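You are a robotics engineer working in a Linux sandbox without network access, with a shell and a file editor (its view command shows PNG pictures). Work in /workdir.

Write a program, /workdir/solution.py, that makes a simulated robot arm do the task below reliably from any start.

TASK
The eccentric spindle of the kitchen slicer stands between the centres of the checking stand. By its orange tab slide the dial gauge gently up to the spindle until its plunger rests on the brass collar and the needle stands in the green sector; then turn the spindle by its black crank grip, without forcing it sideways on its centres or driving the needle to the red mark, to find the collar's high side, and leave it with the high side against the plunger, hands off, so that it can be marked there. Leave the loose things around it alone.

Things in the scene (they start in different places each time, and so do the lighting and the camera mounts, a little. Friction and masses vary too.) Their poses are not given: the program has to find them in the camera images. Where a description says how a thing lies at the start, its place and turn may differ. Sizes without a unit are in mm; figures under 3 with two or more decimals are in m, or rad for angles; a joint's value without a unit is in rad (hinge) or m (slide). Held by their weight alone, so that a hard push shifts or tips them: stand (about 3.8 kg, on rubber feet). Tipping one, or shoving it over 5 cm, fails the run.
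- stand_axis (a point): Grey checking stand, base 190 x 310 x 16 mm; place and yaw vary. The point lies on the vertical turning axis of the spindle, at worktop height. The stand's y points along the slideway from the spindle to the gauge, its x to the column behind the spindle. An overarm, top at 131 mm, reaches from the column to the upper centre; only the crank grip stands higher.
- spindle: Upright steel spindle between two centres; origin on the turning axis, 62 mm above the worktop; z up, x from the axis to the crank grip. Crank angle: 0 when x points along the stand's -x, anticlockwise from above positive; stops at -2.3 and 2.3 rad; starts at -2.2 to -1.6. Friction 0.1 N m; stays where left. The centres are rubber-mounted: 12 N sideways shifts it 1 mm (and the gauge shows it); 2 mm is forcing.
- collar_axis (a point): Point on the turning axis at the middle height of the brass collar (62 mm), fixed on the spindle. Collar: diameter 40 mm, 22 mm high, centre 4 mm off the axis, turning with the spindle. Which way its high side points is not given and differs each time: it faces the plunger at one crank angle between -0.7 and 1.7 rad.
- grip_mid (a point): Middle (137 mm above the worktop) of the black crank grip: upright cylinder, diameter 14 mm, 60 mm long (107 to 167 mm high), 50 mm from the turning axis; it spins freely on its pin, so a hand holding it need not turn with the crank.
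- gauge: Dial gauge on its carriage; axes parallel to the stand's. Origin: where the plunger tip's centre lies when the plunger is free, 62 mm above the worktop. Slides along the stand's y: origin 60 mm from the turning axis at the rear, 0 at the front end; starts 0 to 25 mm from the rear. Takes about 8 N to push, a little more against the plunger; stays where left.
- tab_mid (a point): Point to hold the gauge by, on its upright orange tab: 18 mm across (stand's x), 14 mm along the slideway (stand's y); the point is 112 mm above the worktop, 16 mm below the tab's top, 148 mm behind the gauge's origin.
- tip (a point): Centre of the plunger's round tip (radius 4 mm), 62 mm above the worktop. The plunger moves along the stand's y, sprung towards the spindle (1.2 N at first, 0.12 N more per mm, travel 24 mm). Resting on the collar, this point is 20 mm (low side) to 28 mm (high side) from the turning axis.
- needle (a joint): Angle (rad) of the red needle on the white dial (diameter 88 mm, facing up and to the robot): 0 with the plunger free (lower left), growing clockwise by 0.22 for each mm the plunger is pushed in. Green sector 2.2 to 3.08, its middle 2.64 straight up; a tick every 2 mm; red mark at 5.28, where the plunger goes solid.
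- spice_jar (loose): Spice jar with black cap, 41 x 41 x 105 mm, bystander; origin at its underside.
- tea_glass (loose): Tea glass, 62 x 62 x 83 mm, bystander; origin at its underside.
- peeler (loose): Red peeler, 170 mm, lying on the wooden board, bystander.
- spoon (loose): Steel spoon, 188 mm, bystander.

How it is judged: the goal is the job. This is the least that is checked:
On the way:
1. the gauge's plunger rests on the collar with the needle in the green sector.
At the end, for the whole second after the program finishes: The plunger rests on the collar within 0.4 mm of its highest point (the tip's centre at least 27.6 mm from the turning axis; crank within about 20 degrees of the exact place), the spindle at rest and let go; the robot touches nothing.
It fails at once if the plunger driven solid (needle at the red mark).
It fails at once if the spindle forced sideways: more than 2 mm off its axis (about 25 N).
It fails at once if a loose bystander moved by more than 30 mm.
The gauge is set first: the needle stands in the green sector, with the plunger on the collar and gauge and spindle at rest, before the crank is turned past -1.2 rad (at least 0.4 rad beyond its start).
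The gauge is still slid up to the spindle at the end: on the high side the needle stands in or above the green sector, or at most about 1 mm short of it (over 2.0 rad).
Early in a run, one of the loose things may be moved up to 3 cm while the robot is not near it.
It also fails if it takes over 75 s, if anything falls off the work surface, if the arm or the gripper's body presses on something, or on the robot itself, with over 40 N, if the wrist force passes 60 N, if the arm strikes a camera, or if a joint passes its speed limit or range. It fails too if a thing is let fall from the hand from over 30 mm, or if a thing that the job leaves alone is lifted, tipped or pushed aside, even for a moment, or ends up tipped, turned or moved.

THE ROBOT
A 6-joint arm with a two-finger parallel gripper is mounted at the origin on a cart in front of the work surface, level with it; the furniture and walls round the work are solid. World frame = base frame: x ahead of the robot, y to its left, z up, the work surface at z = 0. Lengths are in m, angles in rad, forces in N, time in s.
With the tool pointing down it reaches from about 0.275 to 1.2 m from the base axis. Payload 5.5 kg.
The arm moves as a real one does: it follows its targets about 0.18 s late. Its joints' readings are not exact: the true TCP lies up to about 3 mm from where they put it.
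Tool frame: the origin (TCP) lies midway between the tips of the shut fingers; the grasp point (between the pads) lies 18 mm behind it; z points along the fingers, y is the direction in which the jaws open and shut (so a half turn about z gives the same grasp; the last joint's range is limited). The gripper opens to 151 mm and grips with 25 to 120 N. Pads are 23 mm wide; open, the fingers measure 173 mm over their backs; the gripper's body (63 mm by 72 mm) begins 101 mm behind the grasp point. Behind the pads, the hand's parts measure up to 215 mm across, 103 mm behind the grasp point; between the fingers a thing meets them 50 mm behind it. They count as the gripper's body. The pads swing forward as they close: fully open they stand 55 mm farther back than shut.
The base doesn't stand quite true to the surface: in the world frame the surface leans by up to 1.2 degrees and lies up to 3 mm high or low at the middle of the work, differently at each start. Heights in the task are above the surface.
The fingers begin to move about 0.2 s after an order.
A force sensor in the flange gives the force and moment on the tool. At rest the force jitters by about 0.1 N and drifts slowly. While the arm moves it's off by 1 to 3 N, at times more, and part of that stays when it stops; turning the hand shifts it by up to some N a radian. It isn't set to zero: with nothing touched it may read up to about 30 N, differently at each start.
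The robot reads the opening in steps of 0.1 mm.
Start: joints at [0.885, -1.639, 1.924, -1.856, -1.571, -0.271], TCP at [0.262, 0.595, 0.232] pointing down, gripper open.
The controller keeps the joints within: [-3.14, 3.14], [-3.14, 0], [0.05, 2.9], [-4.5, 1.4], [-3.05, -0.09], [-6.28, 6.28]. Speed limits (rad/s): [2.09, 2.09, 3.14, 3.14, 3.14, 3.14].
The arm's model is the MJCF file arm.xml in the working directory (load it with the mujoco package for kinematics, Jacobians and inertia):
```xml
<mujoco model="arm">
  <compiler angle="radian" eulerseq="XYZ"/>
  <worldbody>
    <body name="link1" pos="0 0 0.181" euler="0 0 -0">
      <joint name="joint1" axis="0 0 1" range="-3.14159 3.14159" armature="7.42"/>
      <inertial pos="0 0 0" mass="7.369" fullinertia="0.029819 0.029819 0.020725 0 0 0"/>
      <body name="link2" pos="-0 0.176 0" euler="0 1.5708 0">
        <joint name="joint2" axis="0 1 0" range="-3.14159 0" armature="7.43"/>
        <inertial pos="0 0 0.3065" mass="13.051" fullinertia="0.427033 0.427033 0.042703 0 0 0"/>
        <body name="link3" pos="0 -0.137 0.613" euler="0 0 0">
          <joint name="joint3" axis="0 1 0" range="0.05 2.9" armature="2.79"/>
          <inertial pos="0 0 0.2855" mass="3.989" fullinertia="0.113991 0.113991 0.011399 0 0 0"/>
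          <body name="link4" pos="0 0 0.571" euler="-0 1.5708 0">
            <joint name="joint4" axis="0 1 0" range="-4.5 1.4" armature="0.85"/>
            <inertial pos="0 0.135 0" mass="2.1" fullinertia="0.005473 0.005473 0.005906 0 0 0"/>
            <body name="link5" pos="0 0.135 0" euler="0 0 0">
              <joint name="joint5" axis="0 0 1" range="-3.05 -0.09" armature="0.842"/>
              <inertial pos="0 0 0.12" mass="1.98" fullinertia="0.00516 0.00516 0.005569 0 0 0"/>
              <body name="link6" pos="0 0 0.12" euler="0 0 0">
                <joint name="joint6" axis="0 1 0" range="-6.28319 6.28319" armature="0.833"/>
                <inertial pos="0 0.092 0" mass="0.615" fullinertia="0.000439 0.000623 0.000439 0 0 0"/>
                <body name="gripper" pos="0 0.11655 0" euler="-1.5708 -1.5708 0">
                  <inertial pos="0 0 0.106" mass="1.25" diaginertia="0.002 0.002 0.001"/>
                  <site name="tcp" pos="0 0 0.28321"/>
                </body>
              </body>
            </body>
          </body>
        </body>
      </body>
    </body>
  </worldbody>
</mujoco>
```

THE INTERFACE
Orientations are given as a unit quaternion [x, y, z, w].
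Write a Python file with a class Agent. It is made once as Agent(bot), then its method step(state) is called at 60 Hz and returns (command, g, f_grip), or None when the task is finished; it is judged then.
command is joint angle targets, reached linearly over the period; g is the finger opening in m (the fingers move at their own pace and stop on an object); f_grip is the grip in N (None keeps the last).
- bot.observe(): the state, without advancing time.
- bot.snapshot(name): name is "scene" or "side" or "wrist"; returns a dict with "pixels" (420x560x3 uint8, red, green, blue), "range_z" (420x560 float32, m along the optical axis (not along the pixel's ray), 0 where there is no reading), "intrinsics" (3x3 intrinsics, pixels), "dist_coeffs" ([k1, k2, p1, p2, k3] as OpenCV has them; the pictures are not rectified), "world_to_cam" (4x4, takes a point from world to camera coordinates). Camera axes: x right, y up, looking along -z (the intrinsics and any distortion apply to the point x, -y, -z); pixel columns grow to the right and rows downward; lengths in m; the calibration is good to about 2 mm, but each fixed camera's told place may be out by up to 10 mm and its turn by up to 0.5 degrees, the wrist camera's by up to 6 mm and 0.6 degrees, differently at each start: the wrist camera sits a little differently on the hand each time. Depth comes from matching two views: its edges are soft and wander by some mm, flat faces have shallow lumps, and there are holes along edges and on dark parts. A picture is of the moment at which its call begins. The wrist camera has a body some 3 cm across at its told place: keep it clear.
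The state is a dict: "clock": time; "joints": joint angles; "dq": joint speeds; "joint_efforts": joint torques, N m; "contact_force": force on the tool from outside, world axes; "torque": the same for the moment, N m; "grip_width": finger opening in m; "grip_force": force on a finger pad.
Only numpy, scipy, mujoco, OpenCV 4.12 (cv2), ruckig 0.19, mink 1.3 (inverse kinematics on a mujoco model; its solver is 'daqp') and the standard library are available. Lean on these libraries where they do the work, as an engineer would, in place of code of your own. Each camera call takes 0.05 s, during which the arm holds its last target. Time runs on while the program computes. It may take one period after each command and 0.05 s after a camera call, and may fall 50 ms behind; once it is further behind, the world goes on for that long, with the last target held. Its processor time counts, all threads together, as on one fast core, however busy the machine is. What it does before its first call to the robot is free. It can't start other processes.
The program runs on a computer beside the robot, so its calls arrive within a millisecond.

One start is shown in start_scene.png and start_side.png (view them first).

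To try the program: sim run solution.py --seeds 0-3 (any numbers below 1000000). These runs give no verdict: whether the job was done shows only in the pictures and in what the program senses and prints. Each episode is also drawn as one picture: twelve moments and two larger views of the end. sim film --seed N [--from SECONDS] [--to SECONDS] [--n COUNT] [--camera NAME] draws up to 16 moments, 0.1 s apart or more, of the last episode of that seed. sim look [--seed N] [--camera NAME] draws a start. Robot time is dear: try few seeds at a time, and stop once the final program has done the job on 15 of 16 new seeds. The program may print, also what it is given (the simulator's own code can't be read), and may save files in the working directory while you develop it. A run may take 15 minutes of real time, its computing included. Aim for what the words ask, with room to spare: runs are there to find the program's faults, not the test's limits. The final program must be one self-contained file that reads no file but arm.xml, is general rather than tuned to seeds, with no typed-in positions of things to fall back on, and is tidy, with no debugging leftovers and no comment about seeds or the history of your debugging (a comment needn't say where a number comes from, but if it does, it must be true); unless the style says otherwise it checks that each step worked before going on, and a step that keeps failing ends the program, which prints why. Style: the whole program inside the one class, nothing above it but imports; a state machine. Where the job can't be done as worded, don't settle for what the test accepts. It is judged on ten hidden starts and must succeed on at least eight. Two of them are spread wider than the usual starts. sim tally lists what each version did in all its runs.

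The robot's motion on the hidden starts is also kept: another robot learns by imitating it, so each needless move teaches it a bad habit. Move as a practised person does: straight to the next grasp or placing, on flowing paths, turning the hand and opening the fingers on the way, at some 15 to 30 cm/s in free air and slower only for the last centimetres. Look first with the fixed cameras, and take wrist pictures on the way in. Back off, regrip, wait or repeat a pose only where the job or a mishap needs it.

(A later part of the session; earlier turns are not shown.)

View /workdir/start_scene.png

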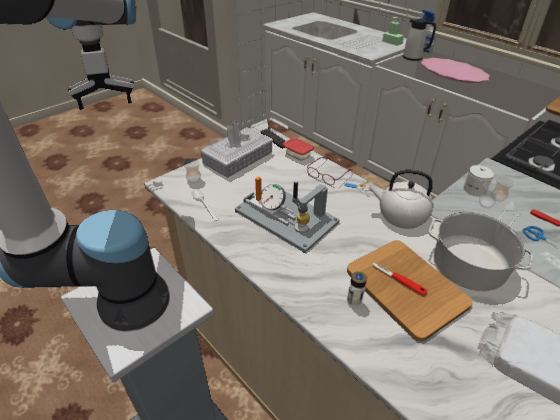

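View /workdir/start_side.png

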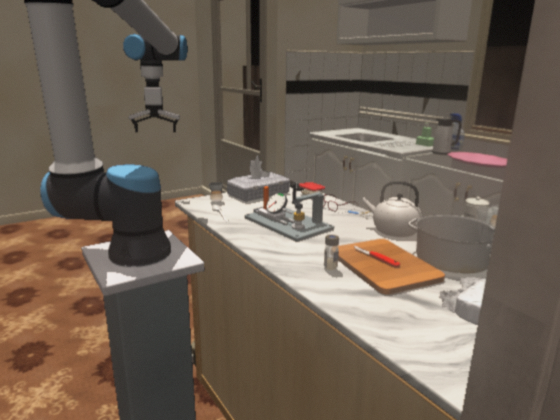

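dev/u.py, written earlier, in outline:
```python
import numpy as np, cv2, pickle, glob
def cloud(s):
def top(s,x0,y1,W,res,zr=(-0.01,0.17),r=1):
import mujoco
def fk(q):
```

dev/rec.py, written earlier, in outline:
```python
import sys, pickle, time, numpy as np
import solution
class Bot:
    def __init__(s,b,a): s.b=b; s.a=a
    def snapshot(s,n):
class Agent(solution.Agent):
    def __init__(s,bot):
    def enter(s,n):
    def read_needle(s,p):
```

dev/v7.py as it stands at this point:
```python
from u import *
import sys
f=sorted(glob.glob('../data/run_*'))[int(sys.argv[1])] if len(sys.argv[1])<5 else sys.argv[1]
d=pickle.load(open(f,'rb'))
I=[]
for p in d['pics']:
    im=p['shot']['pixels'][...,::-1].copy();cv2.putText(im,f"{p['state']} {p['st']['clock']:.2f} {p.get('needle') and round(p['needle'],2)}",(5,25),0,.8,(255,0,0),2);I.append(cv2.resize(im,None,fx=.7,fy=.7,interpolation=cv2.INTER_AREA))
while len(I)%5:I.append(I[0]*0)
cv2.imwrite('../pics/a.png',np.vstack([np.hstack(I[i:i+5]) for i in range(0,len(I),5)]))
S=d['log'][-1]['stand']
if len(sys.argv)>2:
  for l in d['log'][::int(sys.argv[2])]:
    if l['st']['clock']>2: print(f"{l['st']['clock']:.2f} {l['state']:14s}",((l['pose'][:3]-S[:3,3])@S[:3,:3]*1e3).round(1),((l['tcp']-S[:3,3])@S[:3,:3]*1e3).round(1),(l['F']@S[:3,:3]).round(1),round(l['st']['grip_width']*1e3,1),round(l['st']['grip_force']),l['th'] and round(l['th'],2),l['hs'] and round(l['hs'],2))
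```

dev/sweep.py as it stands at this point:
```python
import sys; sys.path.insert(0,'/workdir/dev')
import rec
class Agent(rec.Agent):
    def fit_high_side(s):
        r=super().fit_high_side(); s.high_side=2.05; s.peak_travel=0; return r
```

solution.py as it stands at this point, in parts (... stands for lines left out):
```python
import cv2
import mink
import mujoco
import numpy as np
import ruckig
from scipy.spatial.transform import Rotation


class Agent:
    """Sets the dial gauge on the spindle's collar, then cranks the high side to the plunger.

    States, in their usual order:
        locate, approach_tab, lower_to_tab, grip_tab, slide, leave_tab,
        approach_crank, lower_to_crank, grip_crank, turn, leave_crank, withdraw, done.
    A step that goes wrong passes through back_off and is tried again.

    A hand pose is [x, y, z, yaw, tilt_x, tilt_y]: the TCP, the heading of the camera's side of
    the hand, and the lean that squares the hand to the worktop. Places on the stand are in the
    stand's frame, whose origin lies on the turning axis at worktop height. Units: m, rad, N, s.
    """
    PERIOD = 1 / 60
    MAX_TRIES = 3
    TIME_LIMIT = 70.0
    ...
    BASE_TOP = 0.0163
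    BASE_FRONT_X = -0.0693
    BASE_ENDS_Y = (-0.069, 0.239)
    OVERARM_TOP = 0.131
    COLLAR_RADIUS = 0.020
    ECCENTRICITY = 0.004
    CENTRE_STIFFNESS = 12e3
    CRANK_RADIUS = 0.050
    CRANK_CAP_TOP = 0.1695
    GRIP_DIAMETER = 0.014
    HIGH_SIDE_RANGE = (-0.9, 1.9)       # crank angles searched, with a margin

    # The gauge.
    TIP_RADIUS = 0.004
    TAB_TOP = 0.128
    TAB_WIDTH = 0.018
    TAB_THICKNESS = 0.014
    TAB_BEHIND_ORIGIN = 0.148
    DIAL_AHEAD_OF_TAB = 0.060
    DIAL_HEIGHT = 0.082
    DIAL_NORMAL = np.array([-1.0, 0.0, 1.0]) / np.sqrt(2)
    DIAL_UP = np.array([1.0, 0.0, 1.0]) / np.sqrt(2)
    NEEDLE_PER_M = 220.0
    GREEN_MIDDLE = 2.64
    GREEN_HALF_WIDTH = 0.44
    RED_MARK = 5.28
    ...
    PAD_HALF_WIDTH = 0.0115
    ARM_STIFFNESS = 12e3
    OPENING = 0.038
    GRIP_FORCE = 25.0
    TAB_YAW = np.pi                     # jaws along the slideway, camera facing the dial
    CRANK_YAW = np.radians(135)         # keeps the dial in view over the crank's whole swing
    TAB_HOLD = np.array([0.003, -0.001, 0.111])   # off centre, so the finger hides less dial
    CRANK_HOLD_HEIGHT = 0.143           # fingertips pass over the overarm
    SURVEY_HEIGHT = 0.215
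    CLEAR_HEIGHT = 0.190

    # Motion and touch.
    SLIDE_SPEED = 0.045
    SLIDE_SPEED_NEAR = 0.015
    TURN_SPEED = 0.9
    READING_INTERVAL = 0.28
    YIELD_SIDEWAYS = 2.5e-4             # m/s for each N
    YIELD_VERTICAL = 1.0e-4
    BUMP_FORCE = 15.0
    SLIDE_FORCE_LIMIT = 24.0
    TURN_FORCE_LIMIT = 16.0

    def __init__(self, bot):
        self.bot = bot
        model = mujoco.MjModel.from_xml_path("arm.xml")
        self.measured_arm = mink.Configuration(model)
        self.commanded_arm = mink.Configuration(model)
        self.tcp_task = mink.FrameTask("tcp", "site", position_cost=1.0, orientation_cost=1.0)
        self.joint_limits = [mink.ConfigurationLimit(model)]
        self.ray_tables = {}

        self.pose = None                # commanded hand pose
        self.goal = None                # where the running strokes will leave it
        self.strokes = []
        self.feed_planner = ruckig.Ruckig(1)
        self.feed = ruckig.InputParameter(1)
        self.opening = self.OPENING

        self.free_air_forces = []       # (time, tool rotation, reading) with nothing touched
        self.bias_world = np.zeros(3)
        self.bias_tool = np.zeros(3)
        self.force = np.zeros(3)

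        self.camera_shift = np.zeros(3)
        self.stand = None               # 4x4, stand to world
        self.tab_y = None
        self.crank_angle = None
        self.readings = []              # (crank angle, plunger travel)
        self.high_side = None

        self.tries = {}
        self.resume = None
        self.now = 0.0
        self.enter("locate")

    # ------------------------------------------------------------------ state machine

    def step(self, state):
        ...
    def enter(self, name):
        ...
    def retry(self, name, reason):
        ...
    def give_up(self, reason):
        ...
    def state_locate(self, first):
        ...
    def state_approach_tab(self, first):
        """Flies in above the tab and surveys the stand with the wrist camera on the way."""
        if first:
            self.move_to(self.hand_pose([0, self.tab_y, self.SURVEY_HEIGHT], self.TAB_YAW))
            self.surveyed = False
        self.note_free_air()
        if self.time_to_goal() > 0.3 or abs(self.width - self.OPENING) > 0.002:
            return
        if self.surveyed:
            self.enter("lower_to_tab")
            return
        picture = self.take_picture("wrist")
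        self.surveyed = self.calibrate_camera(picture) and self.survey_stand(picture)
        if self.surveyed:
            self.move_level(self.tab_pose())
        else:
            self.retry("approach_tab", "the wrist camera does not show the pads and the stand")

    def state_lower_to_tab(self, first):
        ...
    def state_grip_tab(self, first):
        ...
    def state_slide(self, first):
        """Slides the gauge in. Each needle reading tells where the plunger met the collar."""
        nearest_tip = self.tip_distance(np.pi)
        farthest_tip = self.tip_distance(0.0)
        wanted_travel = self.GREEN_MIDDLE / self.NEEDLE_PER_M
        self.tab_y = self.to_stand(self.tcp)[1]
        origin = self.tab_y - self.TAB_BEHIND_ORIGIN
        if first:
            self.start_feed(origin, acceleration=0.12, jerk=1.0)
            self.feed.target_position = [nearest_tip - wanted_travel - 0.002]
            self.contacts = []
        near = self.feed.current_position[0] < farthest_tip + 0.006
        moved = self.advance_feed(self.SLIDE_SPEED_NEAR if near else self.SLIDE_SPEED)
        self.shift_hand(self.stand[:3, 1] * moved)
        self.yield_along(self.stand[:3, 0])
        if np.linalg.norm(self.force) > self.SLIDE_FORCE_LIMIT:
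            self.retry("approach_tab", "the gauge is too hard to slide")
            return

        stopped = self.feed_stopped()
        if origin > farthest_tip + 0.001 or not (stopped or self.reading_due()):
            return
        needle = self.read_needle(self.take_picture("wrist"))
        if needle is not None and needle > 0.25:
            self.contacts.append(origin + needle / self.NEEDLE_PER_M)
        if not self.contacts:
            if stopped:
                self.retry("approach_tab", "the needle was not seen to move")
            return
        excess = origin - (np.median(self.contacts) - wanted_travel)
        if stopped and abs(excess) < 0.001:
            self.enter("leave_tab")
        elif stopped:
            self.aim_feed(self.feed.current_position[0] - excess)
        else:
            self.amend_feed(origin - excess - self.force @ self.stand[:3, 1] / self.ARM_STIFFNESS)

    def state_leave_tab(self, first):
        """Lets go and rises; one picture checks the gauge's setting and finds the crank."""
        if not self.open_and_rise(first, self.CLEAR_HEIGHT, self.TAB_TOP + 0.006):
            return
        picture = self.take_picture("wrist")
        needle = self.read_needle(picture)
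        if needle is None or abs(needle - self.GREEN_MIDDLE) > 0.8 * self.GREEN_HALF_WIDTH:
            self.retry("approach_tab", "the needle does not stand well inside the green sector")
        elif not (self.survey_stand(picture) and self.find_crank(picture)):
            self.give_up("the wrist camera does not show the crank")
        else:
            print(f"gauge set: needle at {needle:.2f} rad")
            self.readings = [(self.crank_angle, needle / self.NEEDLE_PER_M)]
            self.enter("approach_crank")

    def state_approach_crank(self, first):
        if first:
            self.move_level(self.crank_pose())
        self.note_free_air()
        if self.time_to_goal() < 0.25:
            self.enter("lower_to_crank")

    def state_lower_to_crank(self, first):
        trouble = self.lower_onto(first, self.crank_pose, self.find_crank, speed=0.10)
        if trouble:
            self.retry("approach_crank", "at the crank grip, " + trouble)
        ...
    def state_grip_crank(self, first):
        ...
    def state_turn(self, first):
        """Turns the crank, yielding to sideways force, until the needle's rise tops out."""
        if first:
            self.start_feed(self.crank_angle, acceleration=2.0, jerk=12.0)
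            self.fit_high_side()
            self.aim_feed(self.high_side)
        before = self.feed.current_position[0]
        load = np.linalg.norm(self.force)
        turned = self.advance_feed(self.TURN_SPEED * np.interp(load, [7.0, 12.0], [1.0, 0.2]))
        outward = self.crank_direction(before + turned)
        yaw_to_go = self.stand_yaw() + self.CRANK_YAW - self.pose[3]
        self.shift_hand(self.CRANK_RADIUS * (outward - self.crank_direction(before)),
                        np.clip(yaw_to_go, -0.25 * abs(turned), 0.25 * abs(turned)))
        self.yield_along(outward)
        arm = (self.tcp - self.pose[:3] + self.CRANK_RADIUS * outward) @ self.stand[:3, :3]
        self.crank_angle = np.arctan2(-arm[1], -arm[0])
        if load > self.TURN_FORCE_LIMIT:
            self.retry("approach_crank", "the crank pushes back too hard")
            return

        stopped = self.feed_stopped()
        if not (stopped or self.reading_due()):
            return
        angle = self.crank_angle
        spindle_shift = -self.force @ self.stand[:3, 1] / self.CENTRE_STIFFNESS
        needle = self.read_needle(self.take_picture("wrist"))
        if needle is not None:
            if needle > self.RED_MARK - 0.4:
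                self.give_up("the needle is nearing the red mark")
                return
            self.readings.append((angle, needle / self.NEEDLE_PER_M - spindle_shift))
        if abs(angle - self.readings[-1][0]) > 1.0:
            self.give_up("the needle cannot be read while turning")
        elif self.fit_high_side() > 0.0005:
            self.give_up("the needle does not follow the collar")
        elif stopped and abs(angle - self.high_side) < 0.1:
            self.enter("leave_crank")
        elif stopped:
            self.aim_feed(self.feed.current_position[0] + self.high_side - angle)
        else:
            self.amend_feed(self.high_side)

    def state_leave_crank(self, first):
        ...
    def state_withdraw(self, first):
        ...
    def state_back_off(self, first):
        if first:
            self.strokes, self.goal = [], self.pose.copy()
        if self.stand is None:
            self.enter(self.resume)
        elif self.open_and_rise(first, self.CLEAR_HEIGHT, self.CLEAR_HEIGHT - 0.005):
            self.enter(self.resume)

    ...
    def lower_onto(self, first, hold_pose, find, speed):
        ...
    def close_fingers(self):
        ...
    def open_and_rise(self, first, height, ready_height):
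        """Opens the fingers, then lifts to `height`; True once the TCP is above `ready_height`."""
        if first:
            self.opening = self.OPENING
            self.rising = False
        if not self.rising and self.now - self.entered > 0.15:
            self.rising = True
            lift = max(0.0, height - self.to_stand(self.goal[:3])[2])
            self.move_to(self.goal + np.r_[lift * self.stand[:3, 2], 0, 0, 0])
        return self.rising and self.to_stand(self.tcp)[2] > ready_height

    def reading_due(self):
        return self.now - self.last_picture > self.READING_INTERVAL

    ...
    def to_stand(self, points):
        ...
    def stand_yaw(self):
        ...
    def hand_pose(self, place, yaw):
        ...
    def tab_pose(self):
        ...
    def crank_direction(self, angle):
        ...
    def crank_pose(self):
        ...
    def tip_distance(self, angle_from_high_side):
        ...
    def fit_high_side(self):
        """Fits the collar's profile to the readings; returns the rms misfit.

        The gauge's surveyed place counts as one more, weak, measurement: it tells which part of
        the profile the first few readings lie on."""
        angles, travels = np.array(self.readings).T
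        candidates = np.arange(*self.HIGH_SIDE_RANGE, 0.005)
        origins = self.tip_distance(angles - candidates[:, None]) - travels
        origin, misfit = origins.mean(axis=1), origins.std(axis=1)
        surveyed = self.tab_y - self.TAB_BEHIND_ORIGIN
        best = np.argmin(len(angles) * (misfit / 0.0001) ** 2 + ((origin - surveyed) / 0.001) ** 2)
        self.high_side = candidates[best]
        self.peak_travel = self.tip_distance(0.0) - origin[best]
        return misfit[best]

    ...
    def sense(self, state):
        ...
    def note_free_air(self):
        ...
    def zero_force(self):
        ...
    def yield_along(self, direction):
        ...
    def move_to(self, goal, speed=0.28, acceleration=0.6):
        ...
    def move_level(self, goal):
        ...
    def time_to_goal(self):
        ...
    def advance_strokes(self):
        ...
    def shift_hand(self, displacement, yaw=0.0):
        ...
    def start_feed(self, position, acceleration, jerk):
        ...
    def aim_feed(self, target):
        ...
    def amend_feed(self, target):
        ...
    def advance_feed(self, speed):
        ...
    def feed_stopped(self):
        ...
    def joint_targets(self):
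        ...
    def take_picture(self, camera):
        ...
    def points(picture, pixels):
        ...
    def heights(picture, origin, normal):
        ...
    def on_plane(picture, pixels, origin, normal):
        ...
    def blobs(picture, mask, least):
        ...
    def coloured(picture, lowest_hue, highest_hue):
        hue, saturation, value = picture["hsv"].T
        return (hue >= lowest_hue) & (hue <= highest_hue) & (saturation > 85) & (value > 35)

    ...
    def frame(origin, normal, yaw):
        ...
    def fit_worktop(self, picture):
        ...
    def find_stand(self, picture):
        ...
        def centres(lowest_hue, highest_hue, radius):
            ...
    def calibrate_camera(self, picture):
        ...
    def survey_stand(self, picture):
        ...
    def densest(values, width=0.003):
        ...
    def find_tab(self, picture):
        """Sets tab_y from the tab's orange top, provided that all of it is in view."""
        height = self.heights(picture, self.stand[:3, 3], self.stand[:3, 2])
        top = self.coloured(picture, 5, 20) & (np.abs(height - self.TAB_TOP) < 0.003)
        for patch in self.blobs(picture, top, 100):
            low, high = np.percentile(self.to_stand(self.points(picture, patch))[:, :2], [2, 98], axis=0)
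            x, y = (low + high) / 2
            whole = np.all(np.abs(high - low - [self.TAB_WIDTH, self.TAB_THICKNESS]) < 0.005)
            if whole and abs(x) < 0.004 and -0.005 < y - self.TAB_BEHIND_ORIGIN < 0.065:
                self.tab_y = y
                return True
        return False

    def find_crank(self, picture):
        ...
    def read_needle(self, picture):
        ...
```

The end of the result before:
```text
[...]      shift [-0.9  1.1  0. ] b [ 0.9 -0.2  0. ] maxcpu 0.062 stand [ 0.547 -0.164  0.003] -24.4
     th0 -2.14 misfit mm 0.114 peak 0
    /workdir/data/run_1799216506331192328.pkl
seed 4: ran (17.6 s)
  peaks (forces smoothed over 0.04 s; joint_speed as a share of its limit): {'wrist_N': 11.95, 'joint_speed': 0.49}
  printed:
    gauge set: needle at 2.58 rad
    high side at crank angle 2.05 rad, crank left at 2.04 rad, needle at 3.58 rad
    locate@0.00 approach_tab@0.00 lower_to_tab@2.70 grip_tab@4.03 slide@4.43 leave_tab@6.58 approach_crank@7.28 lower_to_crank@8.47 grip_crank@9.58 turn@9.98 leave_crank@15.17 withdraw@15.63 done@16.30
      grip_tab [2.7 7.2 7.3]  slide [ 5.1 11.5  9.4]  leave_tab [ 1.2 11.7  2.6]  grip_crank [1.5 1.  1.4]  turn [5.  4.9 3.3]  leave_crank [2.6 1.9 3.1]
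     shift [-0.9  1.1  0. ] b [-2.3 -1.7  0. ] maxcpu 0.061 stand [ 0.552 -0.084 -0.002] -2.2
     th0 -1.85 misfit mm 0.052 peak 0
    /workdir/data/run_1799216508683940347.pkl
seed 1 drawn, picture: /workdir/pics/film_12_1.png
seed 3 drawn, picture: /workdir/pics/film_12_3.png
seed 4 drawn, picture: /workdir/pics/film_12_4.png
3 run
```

```bash
cd /workdir; cat > dev/v8.py <<'E'
from u import *
import sys
from scipy.optimize import least_squares
r=lambda d,e=4:e*np.cos(d)+np.sqrt(24**2-(e*np.sin(d))**2)
for f in sorted(glob.glob('../data/run_*'))[-int(sys.argv[1]):]:
    d=pickle.load(open(f,'rb'));R=np.array(d['readings']);a,t=R[:,0],R[:,1]*1e3
    sv=[p for p in d['pics'] if p['state']=='turn'][0]['tab_y']*1e3-148
    o=least_squares(lambda x:r(a-x[0],x[2])-x[1]-t,[.5,10,4]);print('free fit phi,origin,ecc',o.x,'surveyed',round(sv,2))
    print(' slide',[(round(p['tab_y']*1e3-148,1),p['needle'] and round(p['needle']/.22,1)) for p in d['pics'] if p['state'] in('slide','leave_tab')].__repr__().replace('np.float64',''))
    print(' ang',a.round(2));print(' res',-o.fun.round(2))
    c=np.arange(-.9,1.9,.005)
    for sg in (1,.4):
        e=[]
        for n in range(1,len(a)+1):
            og=r(a[:n]-c[:,None])-t[:n];e.append(c[np.argmin(n*(og.std(1)/.1)**2+((og.mean(1)-sv)/sg)**2)]-o.x[0])
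        print(' err',sg,np.round(e,2))
E
cd dev; python v8.py 4; python v7.py -2
```

View /workdir/pics/a.png

```text
free fit phi,origin,ecc [-0.0064 10.7305  3.8567] surveyed 8.88
 slide [((28.8), (-0.0)), ((24.7), (-0.0)), ((21.3), (-0.0)), ((17.8), (3.2)), ((14.2), (6.7)), ((10.7), (10.1)), ((9.8), (11.1)), ((9.4), (11.4)), ((8.9), (11.9)), ((8.9), (12.0))]
 ang [-1.86 -1.85 -1.84 -1.75 -1.52 -1.27 -1.02 -0.76 -0.5  -0.25 -0.09 -0.06 -0.06 -0.06]
 res [ 0.1  -0.03 -0.04 -0.03  0.    0.   -0.04  0.05  0.   -0.03 -0.01 -0.    0.01  0.01]
 err 1 [ 0.55  1.9   1.9   0.47  0.26  0.22  0.26  0.29 -0.06 -0.06 -0.05 -0.05 -0.05 -0.04]
 err 0.4 [ 0.55  1.9   1.9   0.55  0.39  0.33  0.34  0.36  0.34 -0.02 -0.03 -0.04 -0.04 -0.04]
free fit phi,origin,ecc [0.7113 8.8283 3.9074] surveyed 8.33
 slide [((28.7), (-0.0)), ((21.8), (-0.0)), ((18.2), (1.7)), ((14.1), (5.7)), ((10.0), (9.7)), ((8.3), (11.3)), ((8.3), (11.5))]
 ang [-2.03 -2.02 -2.02 -1.92 -1.7  -1.44 -1.19 -0.93 -0.68 -0.42 -0.17  0.09  0.34  0.59  0.85  1.11  1.36  1.62  1.87  2.01  2.04]
 res [ 0.   -0.    0.03 -0.07 -0.    0.06 -0.01  0.02 -0.   -0.06  0.02 -0.   -0.01  0.01 -0.02  0.    0.04 -0.    0.03 -0.03 -0.02]
 err 1 [ 0.39  0.36  0.23  0.24  0.03 -0.01  0.01  0.01  0.02  0.03  0.04  0.04  0.03  0.01 -0.01 -0.02 -0.01 -0.01 -0.01 -0.01 -0.01]
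 err 0.4 [ 0.39  0.39  0.36  0.28  0.06  0.    0.02  0.02  0.02  0.04  0.04  0.04  0.03  0.01 -0.01 -0.01 -0.01 -0.01 -0.01 -0.01 -0.01]
free fit phi,origin,ecc [0.6857 7.638  3.9079] surveyed 7.23
 slide [((28.6), (-0.0)), ((22.8), (-0.0)), ((19.1), (1.1)), ((14.9), (5.1)), ((10.7), (9.1)), ((7.6), (12.2)), ((7.2), (12.6)), ((7.2), (12.7))]
 ang [-2.14 -2.15 -2.14 -2.04 -1.83 -1.57 -1.31 -1.06 -0.8  -0.55 -0.29 -0.04  0.22  0.47  0.73  0.98  1.24  1.49  1.75  1.96  2.04  2.04]
 res [ 0.04  0.1   0.1   0.06 -0.39  0.07  0.03  0.05  0.01 -0.04 -0.02 -0.01  0.02  0.01  0.03 -0.02  0.    0.04  0.06 -0.02 -0.06 -0.04]
 err 1 [ 0.32  0.46  0.45  0.09  0.46  0.11  0.05  0.03  0.03  0.04  0.04  0.05  0.04  0.03  0.01 -0.   -0.01 -0.01 -0.01 -0.01 -0.01 -0.01]
 err 0.4 [ 0.32  0.35  0.34  0.13  0.46  0.11  0.05  0.03  0.03  0.04  0.04  0.05  0.05  0.03  0.02 -0.   -0.01 -0.01 -0.01 -0.01 -0.01 -0.01]
free fit phi,origin,ecc [0.8092 8.629  3.9571] surveyed 7.95
 slide [((28.8), (-0.0)), ((21.9), (-0.0)), ((18.3), (1.7)), ((14.2), (5.8)), ((10.0), (9.8)), ((8.0), (11.7)), ((7.9), (11.7)), ((7.9), (11.7))]
 ang [-1.85 -1.85 -1.84 -1.74 -1.52 -1.26 -1.01 -0.75 -0.5  -0.24  0.01  0.27  0.52  0.77  1.03  1.28  1.54  1.79  1.98  2.04  2.04]
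 res [-0.05 -0.04 -0.03  0.02  0.02  0.07  0.08  0.02 -0.01 -0.   -0.05 -0.09 -0.03  0.02  0.07  0.02  0.03  0.04 -0.   -0.03 -0.05]
 err 1 [ 0.48  0.46  0.39 -0.03 -0.04 -0.05 -0.04 -0.02 -0.01 -0.    0.   -0.01 -0.01 -0.01 -0.   -0.   -0.    0.    0.   -0.   -0.  ]
 err 0.4 [ 0.48  0.48  0.47  0.17  0.03 -0.01 -0.02 -0.01  0.    0.01  0.01  0.   -0.01 -0.01 -0.   -0.   -0.    0.    0.   -0.   -0.  ]
```

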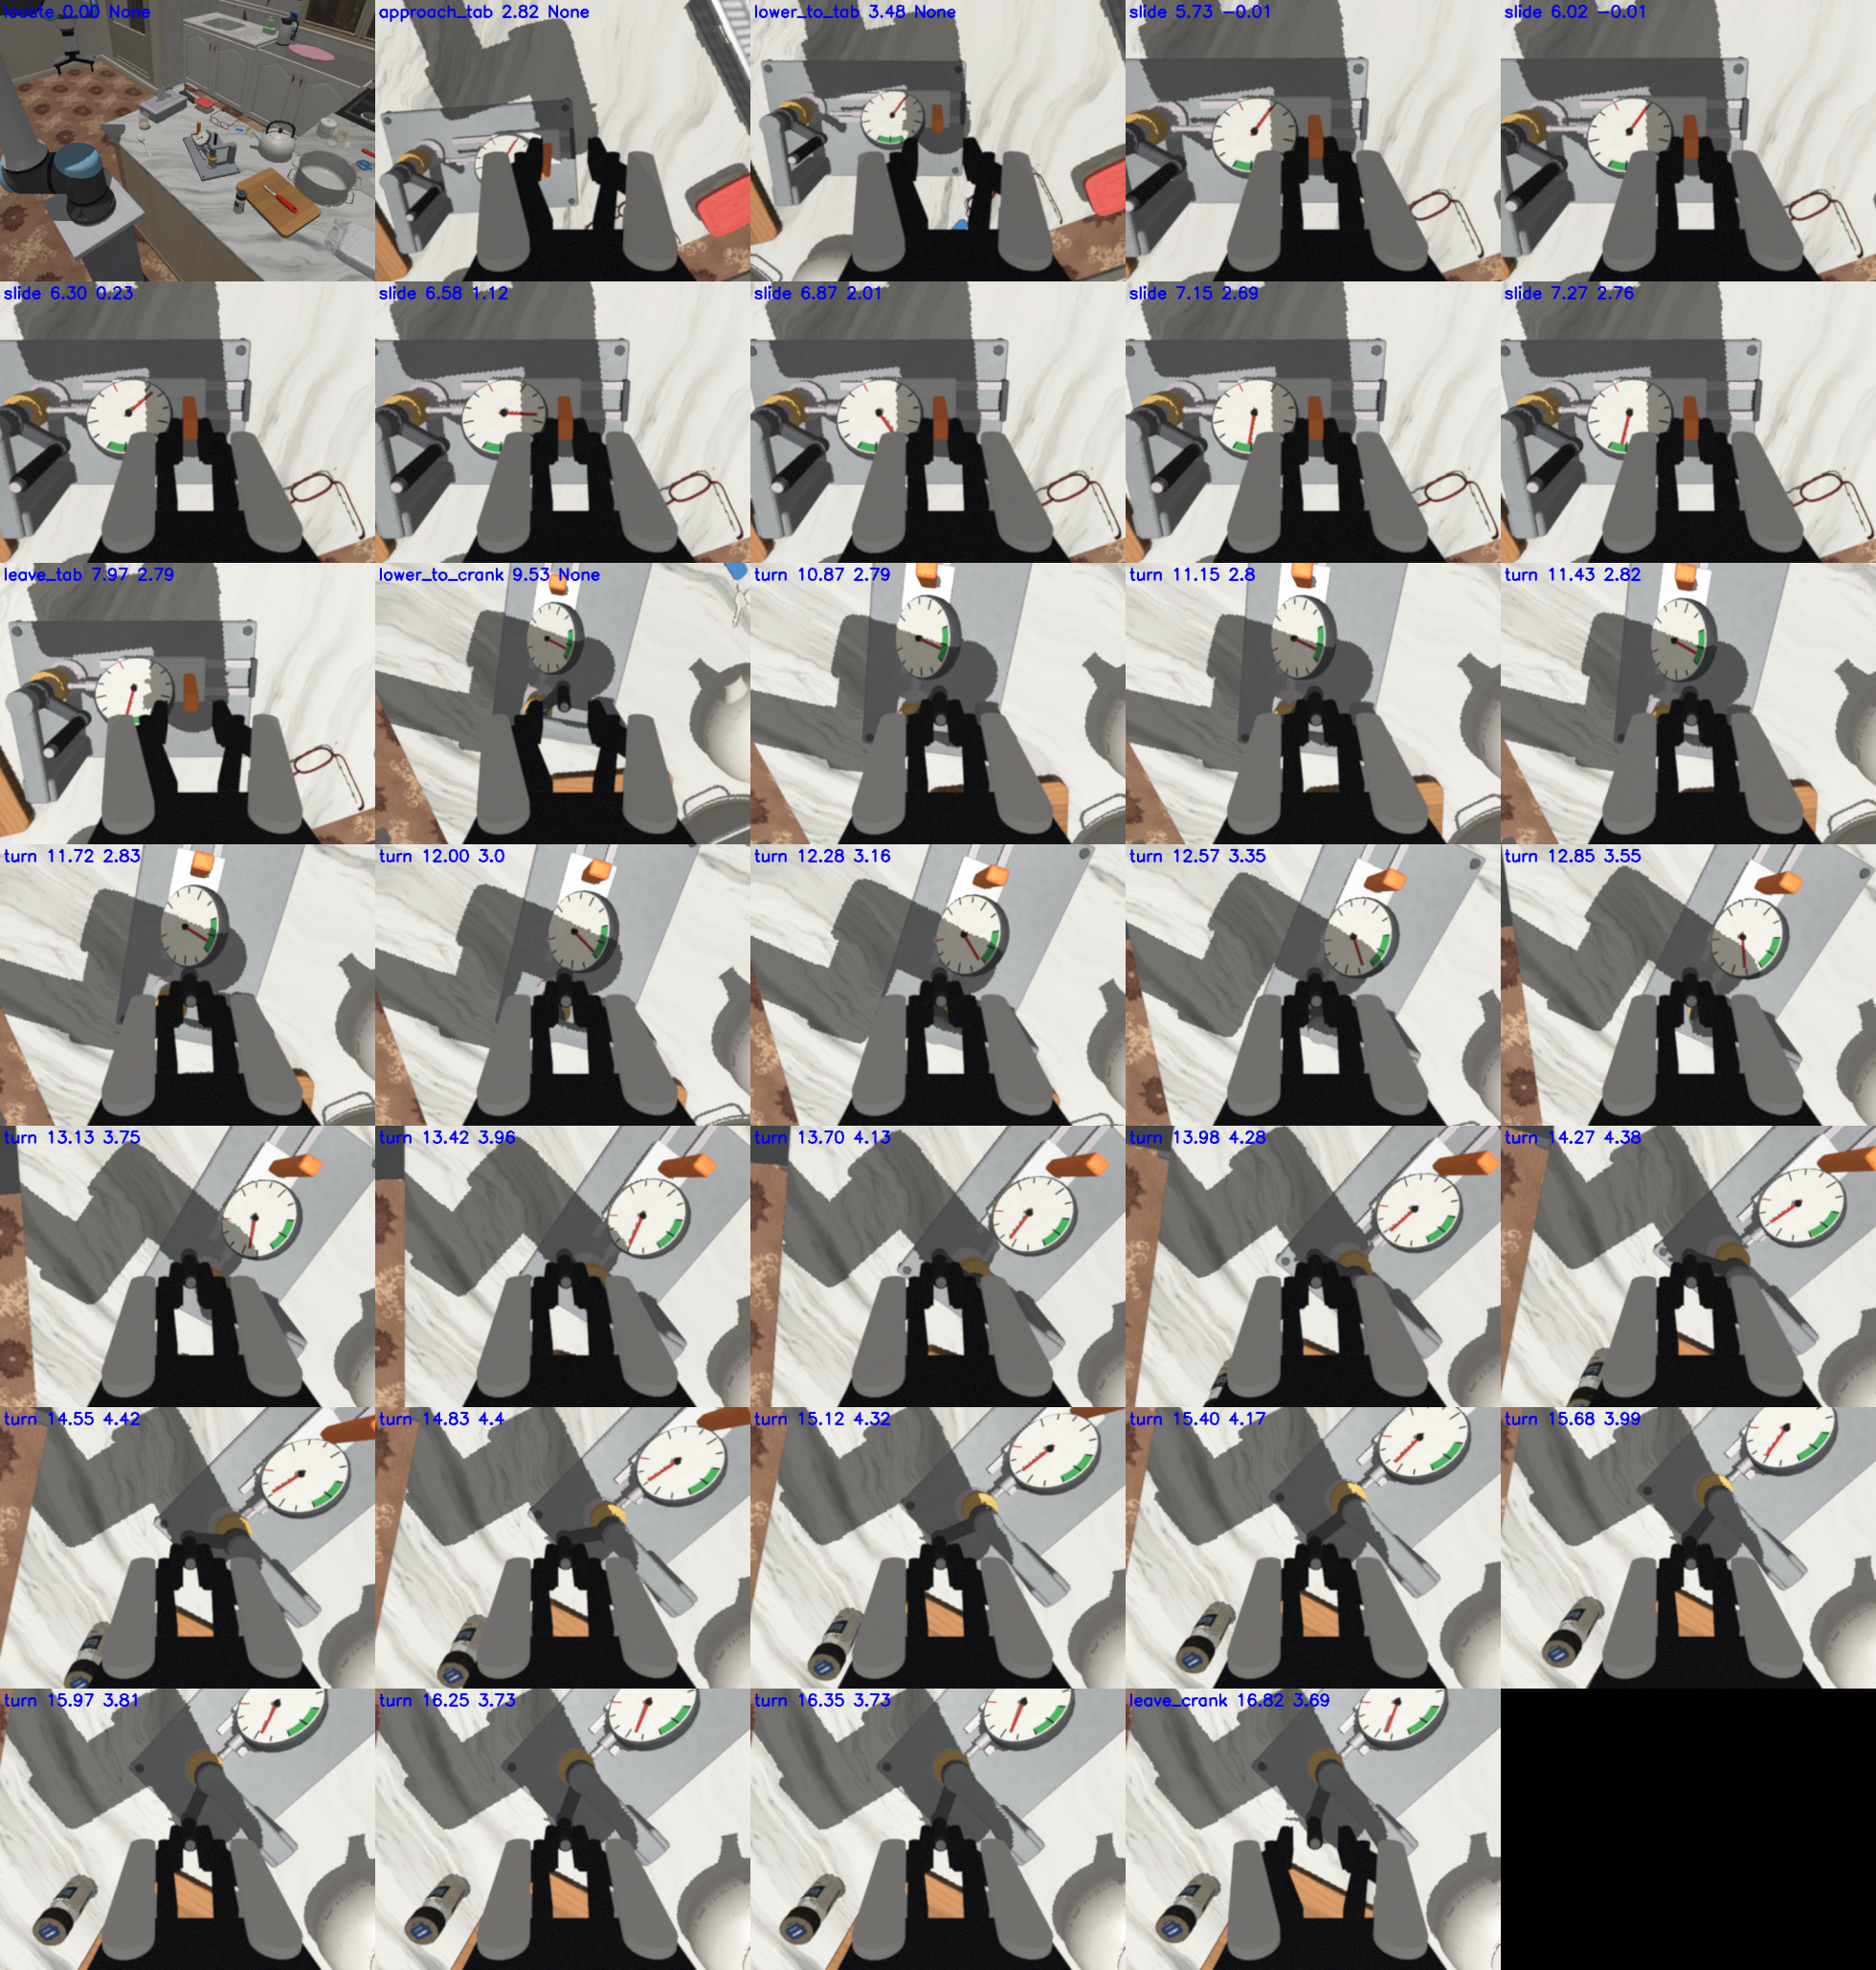

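```bash
cd /workdir; python - <<'E'
s=open('solution.py').read()
def rep(a,b):
    global s
    assert s.count(a)==1,a
    s=s.replace(a,b)
rep('''        picture = self.take_picture("wrist")
        self.surveyed = self.calibrate_camera(picture) and self.survey_stand(picture)
        if self.surveyed:
            self.move_level(self.tab_pose())
        else:
            self.retry("approach_tab", "the wrist camera does not show the pads and the stand")
''','''        elif self.picture_due():
            picture = self.take_picture("wrist")
            self.surveyed = self.calibrate_camera(picture) and self.survey_stand(picture)
            if self.surveyed:
                self.move_level(self.tab_pose())
            elif not self.strokes:
                self.retry("locate", "the wrist camera does not show the pads and the stand")
''')
rep('''            self.enter("lower_to_tab")
            return
''','''            self.enter("lower_to_tab")
''')
s=s.replace("reading_due","picture_due").replace("READING_INTERVAL","PICTURE_INTERVAL")
rep('''        if first:
            self.strokes, self.goal = [], self.pose.copy()
''','''        if first:
            self.strokes, self.goal = [], np.r_[self.tcp, self.pose[3:]]
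''')
rep('''        """Opens the fingers, then lifts to `height`; True once the TCP is above `ready_height`."""''',
'''        """Opens the fingers, then lifts to `height`; True once open and above `ready_height`."""''')
rep('''        return self.rising and self.to_stand(self.tcp)[2] > ready_height''','''        opened = self.width > self.OPENING - 0.005
        return self.rising and opened and self.to_stand(self.tcp)[2] > ready_height''')
rep('''            self.enter("leave_tab")
''','''            self.tab_left_at = self.tcp
            self.enter("leave_tab")
''')
rep('''            self.start_feed(self.crank_angle, acceleration=2.0, jerk=12.0)
''','''            self.tab_y = self.to_stand(self.tab_left_at)[1]
            self.start_feed(self.crank_angle, acceleration=2.0, jerk=12.0)
''')
rep('''        origins = self.tip_distance(angles - candidates[:, None]) - travels
''','''        sprung_away = (self.PLUNGER_PRELOAD + self.PLUNGER_SPRING * travels) / self.CENTRE_STIFFNESS
        origins = self.tip_distance(angles - candidates[:, None]) - sprung_away - travels
''')
rep('''        self.peak_travel = self.tip_distance(0.0) - origin[best]''','''        self.peak_travel = self.tip_distance(0.0) - sprung_away.max() - origin[best]''')
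rep("    TAB_TOP = 0.128\n","    PLUNGER_PRELOAD = 1.2\n    PLUNGER_SPRING = 120.0\n    TAB_TOP = 0.128\n")
rep("self.coloured(picture, 5, 20)","self.coloured(picture, 4, 28)")
rep("(saturation > 85)","(saturation > 75)")
rep('''        elif not (self.survey_stand(picture) and self.find_crank(picture)):
            self.give_up("the wrist camera does not show the crank")
        else:
            print(f"gauge set: needle at {needle:.2f} rad")
            self.readings = [(self.crank_angle, needle / self.NEEDLE_PER_M)]
            self.enter("approach_crank")

    def state_approach_crank(self, first):
        if first:
            self.move_level(self.crank_pose())
''','''        else:
            print(f"gauge set: needle at {needle:.2f} rad")
            self.spot_crank(picture)
            self.enter("approach_crank")

    def state_approach_crank(self, first):
        if self.crank_angle is None:
            if self.picture_due():
                self.spot_crank(self.take_picture("wrist"))
            if self.crank_angle is None and not self.strokes:
                self.retry("approach_crank", "the wrist camera does not show the crank")
            return
        if first or not self.under_way:
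            self.move_level(self.crank_pose())
''') if False else None
rep('''        elif not (self.survey_stand(picture) and self.find_crank(picture)):
            self.give_up("the wrist camera does not show the crank")
        else:
            print(f"gauge set: needle at {needle:.2f} rad")
            self.readings = [(self.crank_angle, needle / self.NEEDLE_PER_M)]
            self.enter("approach_crank")
''','''        elif self.survey_stand(picture) and self.find_crank(picture):
            print(f"gauge set: needle at {needle:.2f} rad")
            self.readings = [(self.crank_angle, needle / self.NEEDLE_PER_M)]
            self.enter("approach_crank")
        elif not self.strokes:
            self.retry("leave_tab", "the wrist camera does not show the crank")
''')
rep('''self.TAB_TOP + 0.006):
            return
''','''self.TAB_TOP + 0.006):
            return
        if not self.picture_due():
            return
''')
rep('''        self.tab_y = None
        self.crank_angle = None
        self.readings = []              # (crank angle, plunger travel)
        self.high_side = None

        self.tries = {}
        self.resume = None
        self.now = 0.0
''','''        self.tab_y = None
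        self.tab_left_at = None         # in the world frame
        self.contacts = []              # gauge places at which the plunger meets the collar
        self.crank_angle = None
        self.readings = []              # (crank angle, plunger travel)
        self.high_side = None
        self.peak_travel = None

        self.tries = {}
        self.resume = None
        self.surveyed = self.centred = self.rising = False
        self.now = self.last_picture = self.commanded_at = self.feed_moved_at = 0.0
''')
open('solution.py','w').write(s)
E
cat > dev/fault.py <<'E'
import sys; sys.path.insert(0,'/workdir/dev')
import rec
class Agent(rec.Agent):
    seen=set()
    def once(s,k):
        if k in s.seen: return False
        s.seen.add(k); return True
    def find_tab(s,p): return False if s.once('tab') else super().find_tab(p)
    def find_crank(s,p): return False if s.once('crank'+s.state) else super().find_crank(p)
    def read_needle(s,p):
        r=super().read_needle(p)
        return None if s.state in('leave_tab','leave_crank') and s.once(s.state) else r
E
sim run dev/rec.py --seeds 5-8; sim run dev/fault.py --seeds 0; cd dev; python v8.py 5
```

```text
seed 5: ran (21.47 s)
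  peaks (forces smoothed over 0.04 s; joint_speed as a share of its limit): {'wrist_N': 11.51, 'joint_speed': 0.47}
  printed:
    trying again: the fingers did not close on the tab
    gauge set: needle at 2.64 rad
    high side at crank angle 0.80 rad, crank left at 0.79 rad, needle at 4.36 rad
    locate@0.00 approach_tab@0.00 lower_to_tab@2.40 grip_tab@3.72 back_off@5.22 approach_tab@6.35 lower_to_tab@7.07 grip_tab@8.38 slide@8.78 leave_tab@11.27 approach_crank@11.95 lower_to_crank@13.35 grip_crank@14.47 turn@14.87 leave_crank@19.02 withdraw@19.48 done@20.17
      grip_tab [1.4 5.3 3.9]  slide [ 4.2 10.6  7.4]  leave_tab [ 1.7 10.7  3.8]  grip_crank [1.7 0.5 1.8]  turn [5.2 4.4 4.3]  leave_crank [2.5 3.  1.8]
     shift [-4.3 -0.3  0. ] b [ 1.3 -2.1  0. ] maxcpu 0.091 stand [ 0.44  -0.025 -0.002] -16.2
     th0 -2.19 misfit mm 0.076 peak 4.366
    /workdir/data/run_1799216747532761385.pkl
seed 6: ran (15.07 s, 0.07 s of it while the program computed)
  peaks (forces smoothed over 0.04 s; joint_speed as a share of its limit): {'wrist_N': 13.91, 'joint_speed': 0.45}
  printed:
    gauge set: needle at 2.62 rad
    high side at crank angle 0.16 rad, crank left at 0.10 rad, needle at 3.74 rad
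    locate@0.00 approach_tab@0.00 lower_to_tab@2.92 grip_tab@4.18 slide@4.58 leave_tab@6.52 approach_crank@7.22 lower_to_crank@8.28 grip_crank@9.40 turn@9.80 leave_crank@12.55 withdraw@13.02 done@13.70
      grip_tab [2.5 7.3 7.6]  slide [ 5.8 11.4 11.7]  leave_tab [ 1.4 11.1  3.7]  grip_crank [1.1 1.6 1.2]  turn [3.7 4.2 3.8]  leave_crank [1.  3.4 2.4]
     shift [-0.5 -0.5  0. ] b [ 3.1 -0.4  0. ] maxcpu 0.112 stand [ 0.478 -0.186  0.007] -13.5
     th0 -1.62 misfit mm 0.036 peak 3.731
    /workdir/data/run_1799216719977470109.pkl
seed 7: ran (18.28 s)
  peaks (forces smoothed over 0.04 s; joint_speed as a share of its limit): {'wrist_N': 42.64, 'joint_speed': 0.43}
  printed:
    trying again: the fingers did not close on the tab
    gauge set: needle at 2.66 rad
    high side at crank angle -0.41 rad, crank left at -0.49 rad, needle at 3.65 rad
    locate@0.00 approach_tab@0.00 lower_to_tab@2.40 grip_tab@3.67 back_off@3.95 approach_tab@5.07 lower_to_tab@5.53 grip_tab@6.85 slide@7.25 leave_tab@9.68 approach_crank@10.37 lower_to_crank@11.67 grip_crank@12.78 turn@13.18 leave_crank@15.82 withdraw@16.30 done@16.98
      grip_tab [2.  6.3 4.6]  slide [ 4.1 11.4  7.7]  leave_tab [ 0.9 11.3  4. ]  grip_crank [2.  1.1 1.8]  turn [4.3 2.7 4.5]  leave_crank [2.5 2.1 1.4]
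     shift [0.1 2.5 0. ] b [1.6 0.7 0. ] maxcpu 0.096 stand [ 0.453 -0.003  0.004] -27.1
     th0 -2.03 misfit mm 0.027 peak 3.636
    /workdir/data/run_1799216736333462339.pkl
seed 8: ran (15.95 s)
  peaks (forces smoothed over 0.04 s; joint_speed as a share of its limit): {'wrist_N': 11.39, 'joint_speed': 0.54}
  printed:
    gauge set: needle at 2.64 rad
    high side at crank angle 0.79 rad, crank left at 0.84 rad, needle at 4.20 rad
    locate@0.00 approach_tab@0.00 lower_to_tab@2.43 grip_tab@3.73 slide@4.13 leave_tab@6.55 approach_crank@7.23 lower_to_crank@8.33 grip_crank@9.45 turn@9.85 leave_crank@13.50 withdraw@13.97 done@14.65
      grip_tab [1.4 5.8 4. ]  slide [ 5.  10.9  8.4]  leave_tab [ 2.  10.4  3.5]  grip_crank [0.8 0.8 1.3]  turn [4.3 4.2 4.4]  leave_crank [2.2 1.7 2.3]
     shift [1.  2.8 0. ] b [-3.9 -1.   0. ] maxcpu 0.09 stand [ 0.453 -0.058  0.003] -3.0
     th0 -1.69 misfit mm 0.075 peak 4.198
    /workdir/data/run_1799216756539011103.pkl
seed 5 drawn, picture: /workdir/pics/film_16_5.png
seed 6 drawn, picture: /workdir/pics/film_16_6.png
seed 7 drawn, picture: /workdir/pics/film_16_7.png
seed 8 drawn, picture: /workdir/pics/film_16_8.png
4 run
seed 0: ran (23.27 s)
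  peaks (forces smoothed over 0.04 s; joint_speed as a share of its limit): {'wrist_N': 14.62, 'joint_speed': 0.57}
  printed:
    trying again: at the tab, the wrist camera does not show it between the fingers
    trying again: the needle does not stand well inside the green sector
    gauge set: needle at 2.87 rad
    trying again: at the crank grip, the wrist camera does not show it between the fingers
    trying again: the needle is not seen at its peak after letting go
    high side at crank angle -0.49 rad, crank left at -0.50 rad, needle at 3.49 rad
    locate@0.00 approach_tab@0.00 lower_to_tab@2.43 back_off@2.70 approach_tab@2.87 lower_to_tab@3.13 grip_tab@4.45 slide@4.85 leave_tab@6.73 back_off@7.42 approach_tab@8.35 lower_to_tab@8.78 grip_tab@10.10 slide@10.50 leave_tab@10.87 approach_crank@11.83 lower_to_crank@12.95 back_off@13.18 approach_crank@13.33 lower_to_crank@13.43 grip_crank@14.55 turn@14.95 leave_crank@17.07 back_off@17.55 approach_crank@18.47 lower_to_crank@18.48 grip_crank@19.60 turn@20.00 leave_crank@20.82 withdraw@21.28 done@21.97
      grip_tab [1.6 9.3 7.7]  slide [ 4.8 11.  11.5]  leave_tab [ 3.5 11.4  5.7]  grip_crank [1.5 1.4 1.4]  turn [5.  3.7 4.1]  leave_crank [2.7 2.6 3.4]
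     shift [2.7 0.1 0. ] b [ 5.1 -1.5  0. ] maxcpu 0.076 stand [ 0.591 -0.035  0.005] 16.9
     th0 -1.72 misfit mm 0.031 peak 3.487
    /workdir/data/run_1799216868518077301.pkl
seed 0 drawn, picture: /workdir/pics/film_17_0.png
1 run
free fit phi,origin,ecc [ 0.1834 10.9003  3.8826] surveyed 12.4
 slide [((28.4), (-0.0)), ((20.9), (1.7)), ((17.2), (5.3)), ((13.1), (9.3)), ((10.7), (11.7)), ((10.5), (11.8)), ((10.5), (11.9))]
 ang [-1.62 -1.62 -1.61 -1.51 -1.29 -1.04 -0.78 -0.52 -0.27 -0.03  0.09  0.1 ]
 res [ 0.03  0.02  0.03 -0.05 -0.03 -0.03  0.02  0.03  0.01  0.02 -0.03 -0.  ]
 err 1 [-0.4  -0.4  -0.4  -0.41 -0.51 -0.39 -0.2  -0.09 -0.06 -0.05 -0.04 -0.04]
 err 0.4 [-0.4  -0.4  -0.4  -0.39 -0.4  -0.39 -0.28 -0.17 -0.1  -0.06 -0.05 -0.05]
free fit phi,origin,ecc [-0.3976 11.371   3.9136] surveyed 12.43
 slide [((28.8), (-0.0)), ((23.0), (0.0)), ((19.2), (3.7)), ((15.1), (7.7)), ((11.4), (11.3)), ((10.7), (11.9)), ((10.7), (12.1))]
 ang [-2.03 -2.05 -2.04 -1.95 -1.72 -1.47 -1.22 -0.96 -0.71 -0.53 -0.49 -0.49]
 res [ 0.04  0.03 -0.03 -0.04  0.   -0.02  0.02 -0.    0.01  0.02 -0.02 -0.01]
 err 1 [-0.28 -0.28 -0.27 -0.28 -0.28 -0.21 -0.1  -0.06 -0.04 -0.03 -0.03 -0.03]
 err 0.4 [-0.28 -0.28 -0.27 -0.27 -0.27 -0.24 -0.16 -0.1  -0.06 -0.04 -0.03 -0.03]
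free fit phi,origin,ecc [0.7962 8.1161 3.9311] surveyed 8.39
 slide [((28.7), (-0.0)), ((23.2), (-0.0)), ((19.4), (-0.0)), ((15.3), (3.8)), ((11.1), (7.9)), ((7.6), (11.4)), ((7.0), (11.9)), ((7.0), (12.0))]
 ang [-2.19 -2.18 -2.18 -2.08 -1.86 -1.61 -1.35 -1.09 -0.84 -0.58 -0.33 -0.07  0.19  0.44  0.67  0.78  0.79]
 res [ 0.02  0.01  0.03  0.02 -0.24  0.03  0.08  0.12  0.   -0.01 -0.03 -0.06 -0.03 -0.01  0.01  0.01  0.04]
 err 1 [ 0.65  0.65 -0.33 -0.04  0.24  0.05 -0.   -0.02 -0.01  0.    0.01  0.01  0.02  0.01  0.01  0.   -0.  ]
 err 0.4 [ 0.65  0.65 -0.33 -0.18  0.24  0.04 -0.01 -0.02 -0.01 -0.    0.01  0.01  0.01  0.01  0.01 -0.   -0.  ]
free fit phi,origin,ecc [0.8174 8.8003 3.8544] surveyed 9.14
 slide [((29.0), (-0.0)), ((23.1), (-0.0)), ((19.4), (0.3)), ((15.2), (4.3)), ((11.0), (8.4)), ((7.8), (11.6)), ((7.5), (11.9)), ((7.5), (12.0))]
 ang [-1.69 -1.68 -1.67 -1.58 -1.35 -1.1  -0.84 -0.59 -0.33 -0.08  0.18  0.43  0.67  0.82  0.84]
 res [ 0.02 -0.02 -0.   -0.03 -0.01  0.04  0.05 -0.03 -0.03  0.01 -0.03  0.01  0.01  0.01  0.  ]
 err 1 [-0.21 -0.19 -0.19  0.    0.03  0.01  0.01  0.04  0.06  0.06  0.06  0.03 -0.02 -0.04 -0.04]
 err 0.4 [-0.21 -0.2  -0.19 -0.14 -0.04 -0.02 -0.01  0.02  0.04  0.05  0.05  0.01 -0.03 -0.04 -0.04]
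free fit phi,origin,ecc [-0.4594 11.9321  3.802 ] surveyed 12.63
 slide [((28.4), (-0.0)), ((22.5), (2.2)), ((18.8), (5.9)), ((14.7), (9.9)), ((13.0), (11.5)), ((13.0), (11.7)), ((11.9), (13.0)), ((11.9), (13.0)), ((11.9), (13.0)), ((11.9), (13.0)), ((11.9), (13.0))]
 ang [-1.72 -1.71 -1.7  -1.6  -1.38 -1.12 -0.87 -0.65 -0.57 -0.56 -0.58 -0.57 -0.52 -0.5 ]
 res [ 0.07 -0.   -0.02 -0.05 -0.01 -0.01  0.02  0.04 -0.01 -0.01 -0.01  0.02 -0.02 -0.01]
 err 1 [-0.19 -0.19 -0.18 -0.24 -0.16 -0.1  -0.07 -0.05 -0.05 -0.04 -0.04 -0.04 -0.04 -0.04]
 err 0.4 [-0.19 -0.18 -0.18 -0.18 -0.17 -0.12 -0.08 -0.05 -0.05 -0.05 -0.05 -0.04 -0.05 -0.04]
```

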